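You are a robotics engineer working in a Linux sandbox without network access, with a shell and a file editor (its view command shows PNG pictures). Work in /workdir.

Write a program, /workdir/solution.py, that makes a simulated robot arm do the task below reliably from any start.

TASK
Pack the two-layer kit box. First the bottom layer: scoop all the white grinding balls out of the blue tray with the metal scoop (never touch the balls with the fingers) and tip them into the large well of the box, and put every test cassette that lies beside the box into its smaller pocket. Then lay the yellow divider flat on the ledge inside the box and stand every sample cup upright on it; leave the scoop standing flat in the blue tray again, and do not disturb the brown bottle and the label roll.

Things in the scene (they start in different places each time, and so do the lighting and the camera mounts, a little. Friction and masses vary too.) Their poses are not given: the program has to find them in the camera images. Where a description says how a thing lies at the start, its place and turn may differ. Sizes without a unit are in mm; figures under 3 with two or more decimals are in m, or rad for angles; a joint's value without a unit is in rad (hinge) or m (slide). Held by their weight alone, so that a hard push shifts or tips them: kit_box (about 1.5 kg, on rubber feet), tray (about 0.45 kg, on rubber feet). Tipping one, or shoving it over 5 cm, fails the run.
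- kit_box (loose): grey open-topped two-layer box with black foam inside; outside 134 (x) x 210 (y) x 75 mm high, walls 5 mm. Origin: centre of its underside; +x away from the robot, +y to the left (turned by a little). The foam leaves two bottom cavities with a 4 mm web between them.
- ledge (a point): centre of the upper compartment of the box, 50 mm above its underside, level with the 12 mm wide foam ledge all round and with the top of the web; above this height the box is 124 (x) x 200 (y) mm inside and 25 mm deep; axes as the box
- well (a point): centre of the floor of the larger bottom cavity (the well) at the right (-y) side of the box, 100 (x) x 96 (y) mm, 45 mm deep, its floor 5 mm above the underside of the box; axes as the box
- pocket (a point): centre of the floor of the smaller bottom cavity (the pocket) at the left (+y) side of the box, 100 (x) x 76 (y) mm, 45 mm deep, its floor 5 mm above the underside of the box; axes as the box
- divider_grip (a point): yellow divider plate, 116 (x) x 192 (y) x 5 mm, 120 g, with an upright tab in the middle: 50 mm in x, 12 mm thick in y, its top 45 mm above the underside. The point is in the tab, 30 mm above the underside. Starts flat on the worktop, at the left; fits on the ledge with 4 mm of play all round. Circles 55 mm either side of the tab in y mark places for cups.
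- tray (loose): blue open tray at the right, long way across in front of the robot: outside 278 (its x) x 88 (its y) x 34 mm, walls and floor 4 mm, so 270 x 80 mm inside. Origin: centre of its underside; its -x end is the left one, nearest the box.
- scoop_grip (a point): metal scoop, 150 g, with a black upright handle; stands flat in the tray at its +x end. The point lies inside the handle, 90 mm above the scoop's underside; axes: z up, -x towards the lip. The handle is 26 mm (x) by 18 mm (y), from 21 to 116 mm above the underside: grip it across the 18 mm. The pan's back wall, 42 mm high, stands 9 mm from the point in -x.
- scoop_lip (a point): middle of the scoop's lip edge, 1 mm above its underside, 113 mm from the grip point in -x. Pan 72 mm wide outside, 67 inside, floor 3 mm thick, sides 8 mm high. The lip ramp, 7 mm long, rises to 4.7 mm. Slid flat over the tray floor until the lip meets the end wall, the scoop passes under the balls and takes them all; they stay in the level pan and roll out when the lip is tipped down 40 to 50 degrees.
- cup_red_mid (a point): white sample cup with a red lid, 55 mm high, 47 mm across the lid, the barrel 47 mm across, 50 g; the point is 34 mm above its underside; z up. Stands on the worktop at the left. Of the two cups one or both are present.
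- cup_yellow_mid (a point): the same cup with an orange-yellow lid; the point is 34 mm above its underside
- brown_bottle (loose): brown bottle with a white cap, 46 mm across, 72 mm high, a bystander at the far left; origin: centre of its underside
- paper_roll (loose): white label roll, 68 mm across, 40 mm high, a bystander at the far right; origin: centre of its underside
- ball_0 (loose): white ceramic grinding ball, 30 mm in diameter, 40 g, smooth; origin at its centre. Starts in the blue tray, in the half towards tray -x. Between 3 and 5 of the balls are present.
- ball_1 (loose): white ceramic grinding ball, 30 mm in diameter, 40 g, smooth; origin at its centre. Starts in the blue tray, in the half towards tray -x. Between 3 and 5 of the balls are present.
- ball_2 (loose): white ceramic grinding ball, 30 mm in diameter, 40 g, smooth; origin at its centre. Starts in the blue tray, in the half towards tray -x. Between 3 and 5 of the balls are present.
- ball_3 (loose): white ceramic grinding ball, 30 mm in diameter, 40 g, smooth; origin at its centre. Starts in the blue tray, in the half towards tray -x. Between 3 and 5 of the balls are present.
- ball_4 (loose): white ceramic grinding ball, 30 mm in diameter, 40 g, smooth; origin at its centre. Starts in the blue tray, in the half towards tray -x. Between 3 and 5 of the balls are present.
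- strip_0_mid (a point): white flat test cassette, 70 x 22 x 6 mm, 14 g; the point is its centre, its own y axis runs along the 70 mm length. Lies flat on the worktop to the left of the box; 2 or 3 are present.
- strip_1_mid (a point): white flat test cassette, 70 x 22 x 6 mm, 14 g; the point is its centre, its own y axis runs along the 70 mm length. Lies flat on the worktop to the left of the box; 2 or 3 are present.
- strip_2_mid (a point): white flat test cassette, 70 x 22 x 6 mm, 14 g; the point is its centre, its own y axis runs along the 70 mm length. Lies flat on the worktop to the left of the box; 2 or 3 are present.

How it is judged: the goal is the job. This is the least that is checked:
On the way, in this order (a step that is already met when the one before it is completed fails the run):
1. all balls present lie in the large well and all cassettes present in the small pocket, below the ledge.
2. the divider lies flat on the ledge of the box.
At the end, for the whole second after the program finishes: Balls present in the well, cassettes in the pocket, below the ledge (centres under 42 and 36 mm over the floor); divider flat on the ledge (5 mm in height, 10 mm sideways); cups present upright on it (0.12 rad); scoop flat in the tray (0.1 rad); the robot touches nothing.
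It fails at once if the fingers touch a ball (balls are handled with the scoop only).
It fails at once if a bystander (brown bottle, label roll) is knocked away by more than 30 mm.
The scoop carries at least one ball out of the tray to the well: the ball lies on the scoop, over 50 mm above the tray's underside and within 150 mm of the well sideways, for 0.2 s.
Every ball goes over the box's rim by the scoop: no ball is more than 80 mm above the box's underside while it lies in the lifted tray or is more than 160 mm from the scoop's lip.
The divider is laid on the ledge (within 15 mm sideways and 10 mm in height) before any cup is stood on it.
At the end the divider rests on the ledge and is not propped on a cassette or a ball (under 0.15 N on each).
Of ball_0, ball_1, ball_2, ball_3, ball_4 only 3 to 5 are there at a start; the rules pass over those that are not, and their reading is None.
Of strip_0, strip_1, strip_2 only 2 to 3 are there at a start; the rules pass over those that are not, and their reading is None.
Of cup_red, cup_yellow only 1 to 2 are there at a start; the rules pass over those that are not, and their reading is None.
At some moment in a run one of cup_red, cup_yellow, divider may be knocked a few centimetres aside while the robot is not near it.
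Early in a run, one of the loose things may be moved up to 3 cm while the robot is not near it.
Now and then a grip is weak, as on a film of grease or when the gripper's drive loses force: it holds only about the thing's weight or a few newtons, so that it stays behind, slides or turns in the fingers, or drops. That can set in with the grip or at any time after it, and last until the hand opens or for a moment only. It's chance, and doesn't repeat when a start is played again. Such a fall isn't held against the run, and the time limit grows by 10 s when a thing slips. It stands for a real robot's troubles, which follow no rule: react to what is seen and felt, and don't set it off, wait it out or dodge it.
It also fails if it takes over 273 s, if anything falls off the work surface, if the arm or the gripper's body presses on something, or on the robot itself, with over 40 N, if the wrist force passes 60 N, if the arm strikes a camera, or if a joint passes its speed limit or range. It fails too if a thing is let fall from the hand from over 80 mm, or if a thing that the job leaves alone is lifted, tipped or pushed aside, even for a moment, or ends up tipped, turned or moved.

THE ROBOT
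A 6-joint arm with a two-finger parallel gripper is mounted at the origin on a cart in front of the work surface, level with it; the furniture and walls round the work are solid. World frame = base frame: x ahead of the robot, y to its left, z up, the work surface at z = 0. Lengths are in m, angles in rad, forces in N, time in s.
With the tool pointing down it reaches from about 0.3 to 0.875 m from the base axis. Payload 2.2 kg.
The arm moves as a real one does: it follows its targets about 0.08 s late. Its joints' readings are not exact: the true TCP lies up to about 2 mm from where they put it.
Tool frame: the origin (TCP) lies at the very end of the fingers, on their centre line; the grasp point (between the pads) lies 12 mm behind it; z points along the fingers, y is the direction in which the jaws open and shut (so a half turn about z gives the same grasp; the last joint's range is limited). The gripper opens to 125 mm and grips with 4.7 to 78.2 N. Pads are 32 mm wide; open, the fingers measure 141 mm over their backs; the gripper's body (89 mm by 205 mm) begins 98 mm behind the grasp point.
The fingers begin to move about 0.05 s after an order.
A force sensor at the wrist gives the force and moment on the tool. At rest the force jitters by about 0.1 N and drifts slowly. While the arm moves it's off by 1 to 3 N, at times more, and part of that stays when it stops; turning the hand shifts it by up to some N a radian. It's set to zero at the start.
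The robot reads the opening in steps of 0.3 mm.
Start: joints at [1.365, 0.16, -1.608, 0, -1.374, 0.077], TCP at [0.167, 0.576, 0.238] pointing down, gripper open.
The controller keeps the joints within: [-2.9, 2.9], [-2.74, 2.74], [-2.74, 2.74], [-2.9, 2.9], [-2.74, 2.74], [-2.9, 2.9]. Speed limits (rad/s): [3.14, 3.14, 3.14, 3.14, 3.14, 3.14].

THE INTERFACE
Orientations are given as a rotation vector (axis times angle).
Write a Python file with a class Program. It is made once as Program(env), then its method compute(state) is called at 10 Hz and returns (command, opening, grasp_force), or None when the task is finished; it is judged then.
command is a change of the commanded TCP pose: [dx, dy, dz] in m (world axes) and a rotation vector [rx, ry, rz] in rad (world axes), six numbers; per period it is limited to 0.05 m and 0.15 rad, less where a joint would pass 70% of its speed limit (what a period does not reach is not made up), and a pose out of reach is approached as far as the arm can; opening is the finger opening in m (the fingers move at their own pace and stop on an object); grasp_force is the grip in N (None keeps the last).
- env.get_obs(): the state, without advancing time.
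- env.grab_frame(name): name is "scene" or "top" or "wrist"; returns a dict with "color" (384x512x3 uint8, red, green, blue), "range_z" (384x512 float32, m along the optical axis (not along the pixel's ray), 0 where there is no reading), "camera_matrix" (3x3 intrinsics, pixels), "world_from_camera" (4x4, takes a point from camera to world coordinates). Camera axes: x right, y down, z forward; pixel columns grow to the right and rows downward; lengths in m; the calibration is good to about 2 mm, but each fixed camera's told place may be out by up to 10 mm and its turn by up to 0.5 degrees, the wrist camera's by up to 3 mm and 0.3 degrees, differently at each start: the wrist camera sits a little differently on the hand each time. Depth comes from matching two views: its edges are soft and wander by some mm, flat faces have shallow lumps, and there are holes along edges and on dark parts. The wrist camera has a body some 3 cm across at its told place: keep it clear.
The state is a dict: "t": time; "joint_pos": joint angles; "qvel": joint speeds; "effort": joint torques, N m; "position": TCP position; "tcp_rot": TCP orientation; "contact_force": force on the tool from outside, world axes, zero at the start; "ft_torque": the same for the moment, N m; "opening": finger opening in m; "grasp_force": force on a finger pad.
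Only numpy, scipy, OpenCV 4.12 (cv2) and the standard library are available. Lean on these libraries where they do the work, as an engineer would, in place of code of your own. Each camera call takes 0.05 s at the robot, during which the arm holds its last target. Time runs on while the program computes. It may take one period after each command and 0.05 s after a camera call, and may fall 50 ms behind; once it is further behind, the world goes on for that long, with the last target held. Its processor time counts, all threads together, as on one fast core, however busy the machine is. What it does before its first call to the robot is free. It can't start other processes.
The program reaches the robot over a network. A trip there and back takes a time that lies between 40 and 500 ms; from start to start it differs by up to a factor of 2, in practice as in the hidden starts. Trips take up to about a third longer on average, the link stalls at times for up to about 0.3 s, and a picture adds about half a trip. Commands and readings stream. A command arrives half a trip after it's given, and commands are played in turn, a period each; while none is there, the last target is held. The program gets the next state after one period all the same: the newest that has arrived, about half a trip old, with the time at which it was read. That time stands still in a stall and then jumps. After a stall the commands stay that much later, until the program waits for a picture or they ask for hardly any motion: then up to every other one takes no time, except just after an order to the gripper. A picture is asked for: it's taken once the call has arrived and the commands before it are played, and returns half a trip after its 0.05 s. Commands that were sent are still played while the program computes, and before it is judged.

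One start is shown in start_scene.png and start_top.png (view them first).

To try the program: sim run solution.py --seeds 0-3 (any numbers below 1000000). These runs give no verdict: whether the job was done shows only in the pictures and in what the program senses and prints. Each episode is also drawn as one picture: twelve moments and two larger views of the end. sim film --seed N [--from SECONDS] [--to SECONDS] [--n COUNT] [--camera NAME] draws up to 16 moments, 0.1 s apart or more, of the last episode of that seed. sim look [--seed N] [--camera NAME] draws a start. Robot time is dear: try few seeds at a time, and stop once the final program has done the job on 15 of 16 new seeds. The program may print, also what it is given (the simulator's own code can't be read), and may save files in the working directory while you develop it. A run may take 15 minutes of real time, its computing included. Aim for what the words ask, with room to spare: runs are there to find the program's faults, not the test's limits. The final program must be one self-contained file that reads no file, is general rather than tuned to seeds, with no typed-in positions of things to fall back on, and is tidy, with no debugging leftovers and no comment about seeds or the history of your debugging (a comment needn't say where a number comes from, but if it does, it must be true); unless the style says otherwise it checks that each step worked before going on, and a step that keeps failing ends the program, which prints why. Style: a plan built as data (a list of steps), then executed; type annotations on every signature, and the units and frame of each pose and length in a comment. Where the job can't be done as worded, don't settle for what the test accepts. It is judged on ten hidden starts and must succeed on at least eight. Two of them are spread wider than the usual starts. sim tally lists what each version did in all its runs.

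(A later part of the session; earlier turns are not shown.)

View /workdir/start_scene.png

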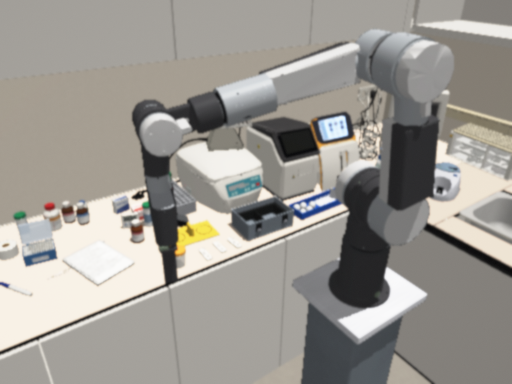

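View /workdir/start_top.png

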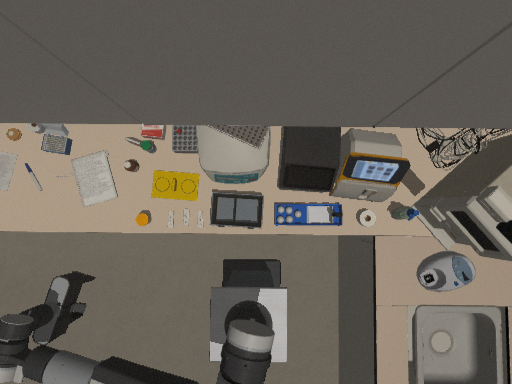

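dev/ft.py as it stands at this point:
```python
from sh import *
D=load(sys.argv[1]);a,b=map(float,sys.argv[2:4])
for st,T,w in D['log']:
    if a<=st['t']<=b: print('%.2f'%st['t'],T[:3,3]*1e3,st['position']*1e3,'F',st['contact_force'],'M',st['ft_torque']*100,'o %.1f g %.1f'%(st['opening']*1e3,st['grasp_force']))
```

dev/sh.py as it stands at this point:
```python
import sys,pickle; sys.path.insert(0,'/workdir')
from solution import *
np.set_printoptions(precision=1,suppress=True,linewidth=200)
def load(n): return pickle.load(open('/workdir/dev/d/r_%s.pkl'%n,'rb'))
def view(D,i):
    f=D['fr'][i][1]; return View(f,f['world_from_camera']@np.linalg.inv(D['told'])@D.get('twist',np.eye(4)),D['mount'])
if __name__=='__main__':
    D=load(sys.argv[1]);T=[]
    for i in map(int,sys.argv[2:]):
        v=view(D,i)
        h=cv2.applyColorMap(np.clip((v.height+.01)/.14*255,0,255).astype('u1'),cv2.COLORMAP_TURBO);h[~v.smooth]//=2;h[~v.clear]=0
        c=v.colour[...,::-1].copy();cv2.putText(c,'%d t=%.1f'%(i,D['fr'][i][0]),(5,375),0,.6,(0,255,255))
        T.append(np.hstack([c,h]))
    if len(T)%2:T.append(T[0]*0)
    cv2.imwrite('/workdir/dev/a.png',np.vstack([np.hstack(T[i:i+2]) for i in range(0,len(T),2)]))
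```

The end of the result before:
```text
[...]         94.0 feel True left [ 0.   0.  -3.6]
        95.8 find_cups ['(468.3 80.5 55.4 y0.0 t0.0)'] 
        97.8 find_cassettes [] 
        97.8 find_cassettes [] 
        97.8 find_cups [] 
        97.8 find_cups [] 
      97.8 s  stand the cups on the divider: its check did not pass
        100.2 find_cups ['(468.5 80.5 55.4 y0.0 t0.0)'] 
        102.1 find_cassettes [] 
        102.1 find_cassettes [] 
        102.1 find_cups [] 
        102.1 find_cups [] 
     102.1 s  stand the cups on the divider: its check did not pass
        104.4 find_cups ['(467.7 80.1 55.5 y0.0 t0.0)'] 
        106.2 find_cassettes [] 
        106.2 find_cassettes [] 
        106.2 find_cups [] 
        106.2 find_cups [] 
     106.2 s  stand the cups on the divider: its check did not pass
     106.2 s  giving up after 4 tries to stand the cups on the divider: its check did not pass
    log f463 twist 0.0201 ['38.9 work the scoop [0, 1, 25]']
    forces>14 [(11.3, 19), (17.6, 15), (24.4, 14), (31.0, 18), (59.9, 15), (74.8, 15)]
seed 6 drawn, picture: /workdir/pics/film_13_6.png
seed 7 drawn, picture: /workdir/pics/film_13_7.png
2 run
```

```bash
cd /workdir; python3 dev/ft.py 15b7 68.5 70.6; python3 - <<'E'
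import pickle
for n in ('f463','15b7'):print([(i,round(t,1)) for i,(t,f) in enumerate(pickle.load(open('dev/d/r_%s.pkl'%n,'rb'))['fr'])])
E
python3 dev/sh.py f463 0 7 11 16 18 20 22 24
```

View /workdir/dev/a.png

View /workdir/pics/film_13_6.png

```text
68.51 [592.3 328.5  14. ] [591.8 328.8  27.9] F [ 4.  -3.5 -1. ] M [-13.9 -13.4  19. ] o 40.1 g 0.0
68.51 [592.3 328.5  14. ] [591.8 328.8  27.9] F [ 4.  -3.5 -1. ] M [-13.9 -13.4  19. ] o 40.1 g 0.0
68.78 [592.3 328.5  14. ] [592.4 329.1  17.9] F [ 3.5 -3.7  1.2] M [-10.8 -17.2  17.2] o 40.1 g 0.0
68.89 [592.3 328.5  14. ] [592.7 329.2  16.1] F [ 3.3 -4.3 -0. ] M [-16.1  -9.9  17.7] o 40.1 g 0.0
69.00 [592.3 328.5  14. ] [592.6 329.1  14.8] F [ 2.9 -4.6 -0.3] M [-17.6  -7.5  17.4] o 40.1 g 0.0
69.09 [592.3 328.5  14. ] [592.7 329.2  15. ] F [ 3.1 -4.5  0.1] M [-15.   -9.3  17.5] o 40.1 g 0.0
69.19 [592.3 328.5  14. ] [592.6 329.1  14.8] F [ 3.1 -4.6 -0.1] M [-16.7  -9.   18.1] o 23.0 g 0.0
69.26 [592.3 328.5  14. ] [592.5 329.   14.9] F [ 3.1 -4.9  0.8] M [-37.5 -10.1  16.7] o 11.7 g 60.0
69.39 [592.3 328.5  19. ] [592.6 329.1  14.8] F [ 3.1 -4.7  1.9] M [-36.7  -9.3  17. ] o 11.7 g 60.0
69.50 [592.3 328.5  29. ] [592.5 329.   14.6] F [ 3.7 -4.6  0.9] M [-24.2 -15.2  16.1] o 12.0 g 7.9
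69.59 [592.3 328.5  44. ] [592.1 328.8  14.6] F [ 3.8 -3.8 -1.2] M [-11.2 -23.   19.8] o 12.0 g 5.8
69.69 [592.3 328.5  59. ] [589.7 327.   19.4] F [ 2.8 -3.8 -1.5] M [-18.9  -8.3  17.8] o 12.0 g 5.8
69.80 [592.3 328.5  74. ] [589.9 327.   33.4] F [ 2.  -5.  -1.1] M [-25.6  -6.5  17.4] o 12.0 g 5.8
69.89 [592.3 328.5  89. ] [592.2 328.6  50.1] F [ 2.3 -4.4 -0.3] M [-11.7 -13.2  18.6] o 6.0 g 0.0
69.99 [592.3 328.5  99. ] [593.1 329.1  66.5] F [ 3.7 -4.2  1.3] M [-15.2 -11.6  18.9] o 0.7 g 0.0
70.09 [592.3 328.5 119. ] [592.4 328.8  80.9] F [ 3.5 -4.8  0.9] M [-15.7  -8.5  18.5] o 0.3 g 0.0
70.19 [592.3 328.5 142.7] [593.1 329.1  94.6] F [ 3.8 -4.5  1.9] M [-15.6 -12.9  19.2] o 0.3 g 0.0
70.29 [592.3 328.5 156.3] [590.8 327.9 105.7] F [ 2.9 -5.3 -2.6] M [-19.2  -3.9  18.3] o 0.3 g 0.0
70.39 [592.3 328.5 160. ] [590.6 327.9 126.5] F [ 2.8 -4.2 -0.2] M [-13.7 -10.   17.9] o 0.3 g 0.0
70.48 [586.9 320.2 160.5] [593.2 329.4 148.5] F [ 2.3 -6.2  1.7] M [-13.9 -15.3  18.3] o 0.3 g 0.0
70.59 [576.  303.4 161.6] [593.8 329.8 160.7] F [ 3.  -5.1  1.7] M [-14.5 -14.1  18.1] o 0.3 g 0.0
[(0, 1.6), (1, 3.2), (2, 4.8), (3, 8.2), (4, 13.9), (5, 20.2), (6, 27.6), (7, 33.6), (8, 36.0), (9, 37.8), (10, 38.9), (11, 46.8), (12, 56.3), (13, 62.1), (14, 63.8), (15, 65.7), (16, 71.5), (17, 76.6), (18, 78.9), (19, 81.4), (20, 83.3), (21, 84.9), (22, 90.2), (23, 95.8), (24, 97.8), (25, 100.2), (26, 102.1), (27, 104.4), (28, 106.2)]
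[(0, 1.8), (1, 3.5), (2, 5.1), (3, 8.3), (4, 15.1), (5, 21.9), (6, 29.2), (7, 35.2), (8, 37.6), (9, 39.4), (10, 40.4), (11, 48.3), (12, 57.5), (13, 63.2), (14, 64.9), (15, 66.7), (16, 72.2), (17, 74.0), (18, 80.0), (19, 85.0), (20, 86.8), (21, 92.4), (22, 99.6), (23, 102.6), (24, 104.3), (25, 106.2), (26, 112.5), (27, 118.2)]
```

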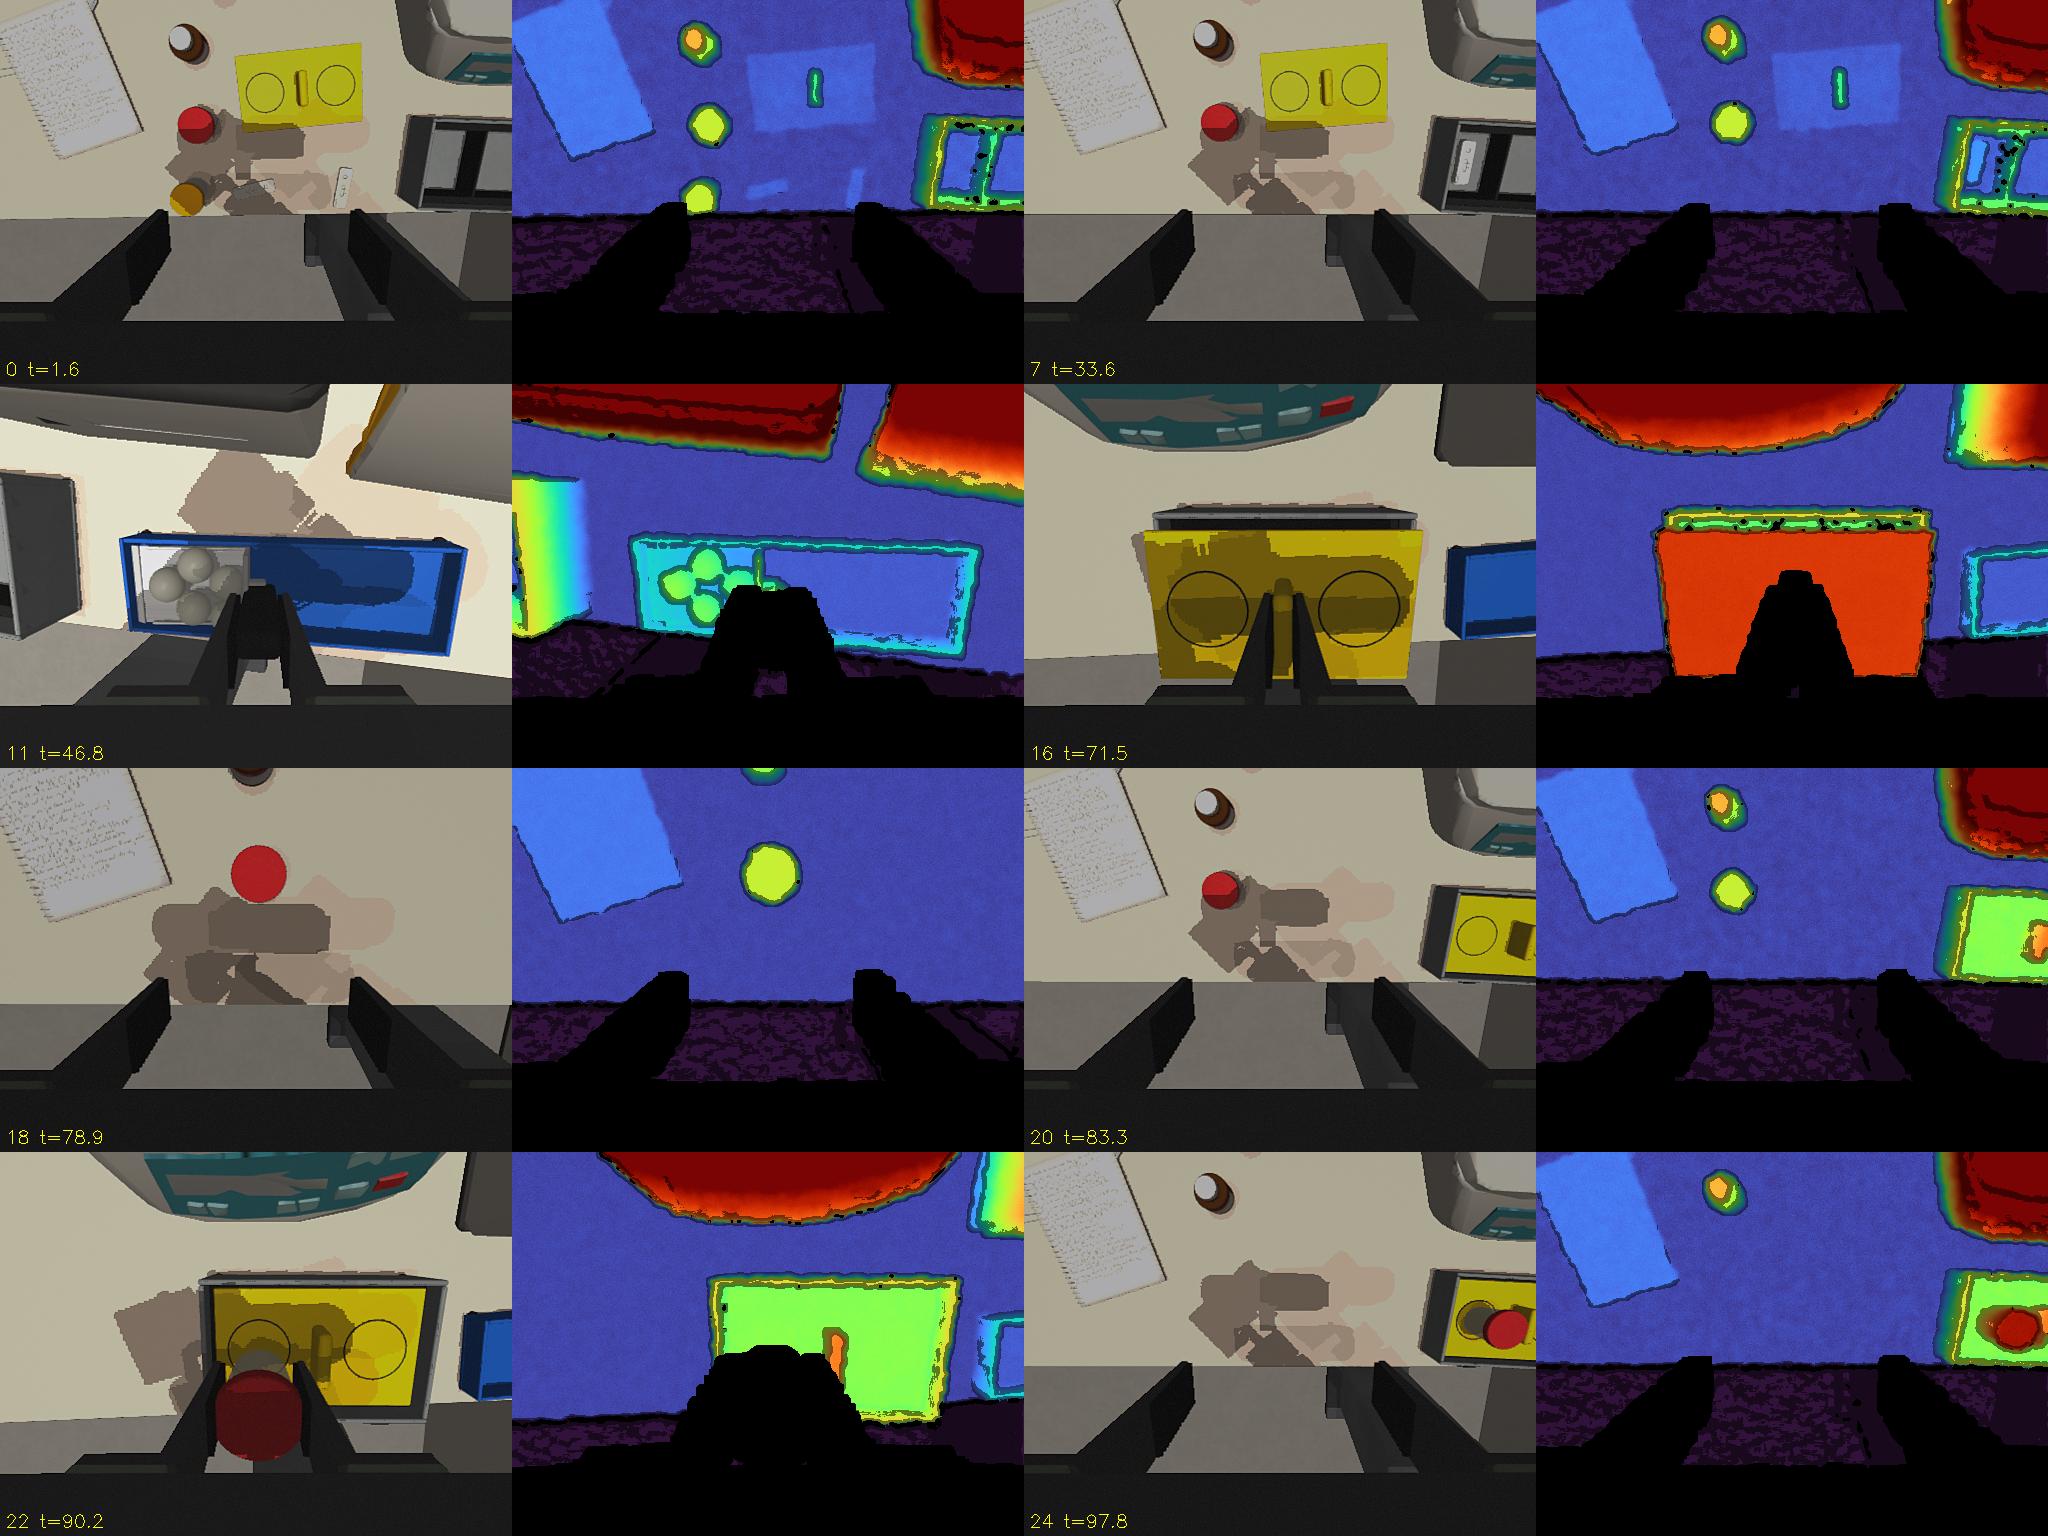

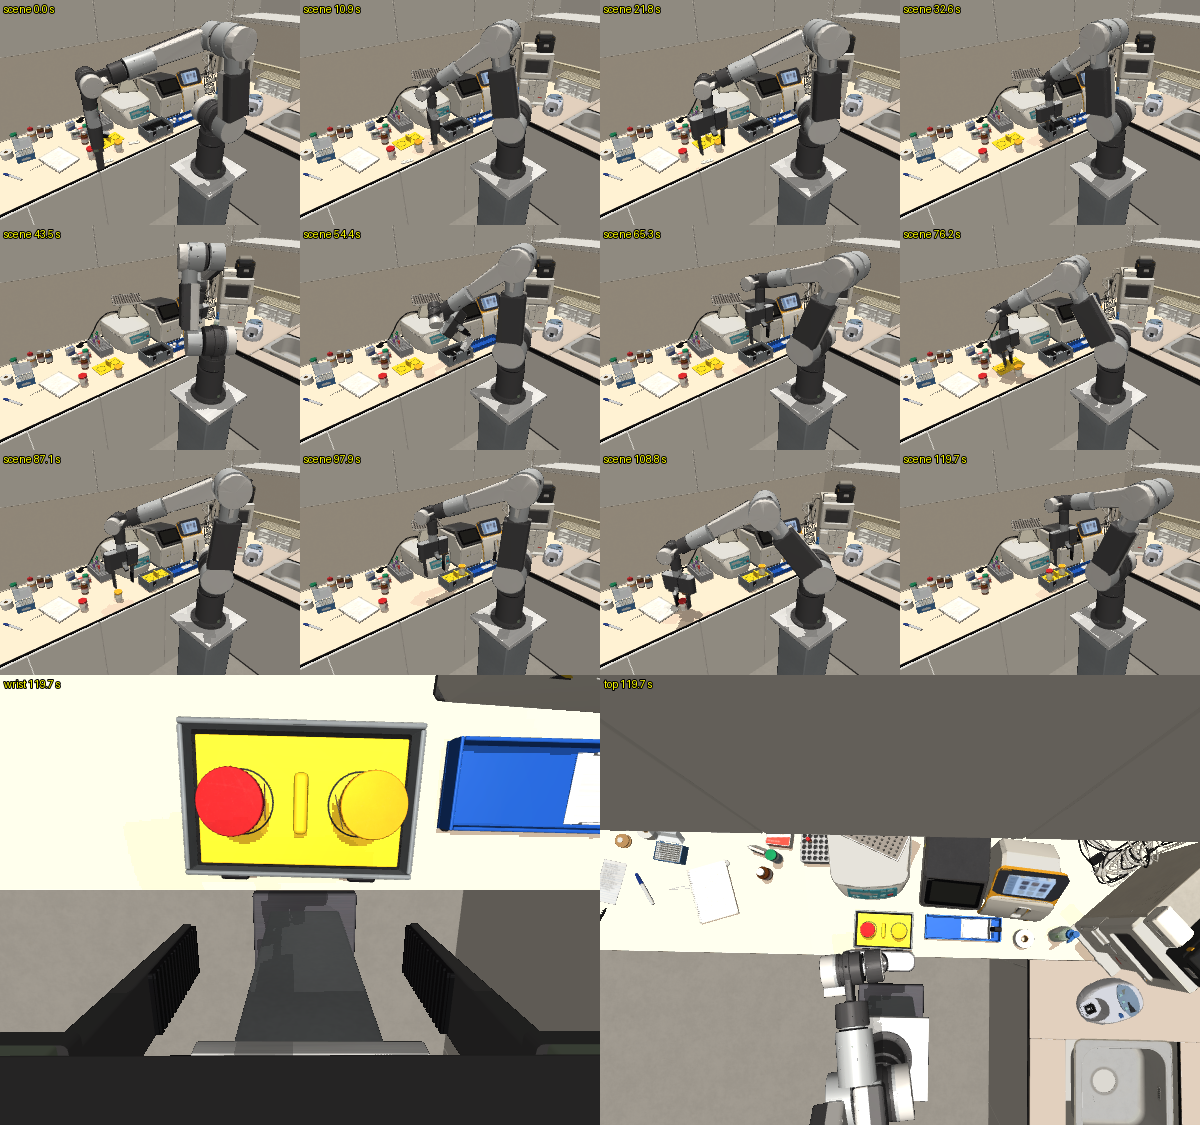

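```bash
cd /workdir; python3 dev/sh.py f463 0 3 4 5 6 7; sim film --seed 7 --from 18 --to 30 --n 16 --camera wrist
```

View /workdir/dev/a.png

View /workdir/pics/film_13_7.png

```text
picture: /workdir/pics/part_1_7.png
```

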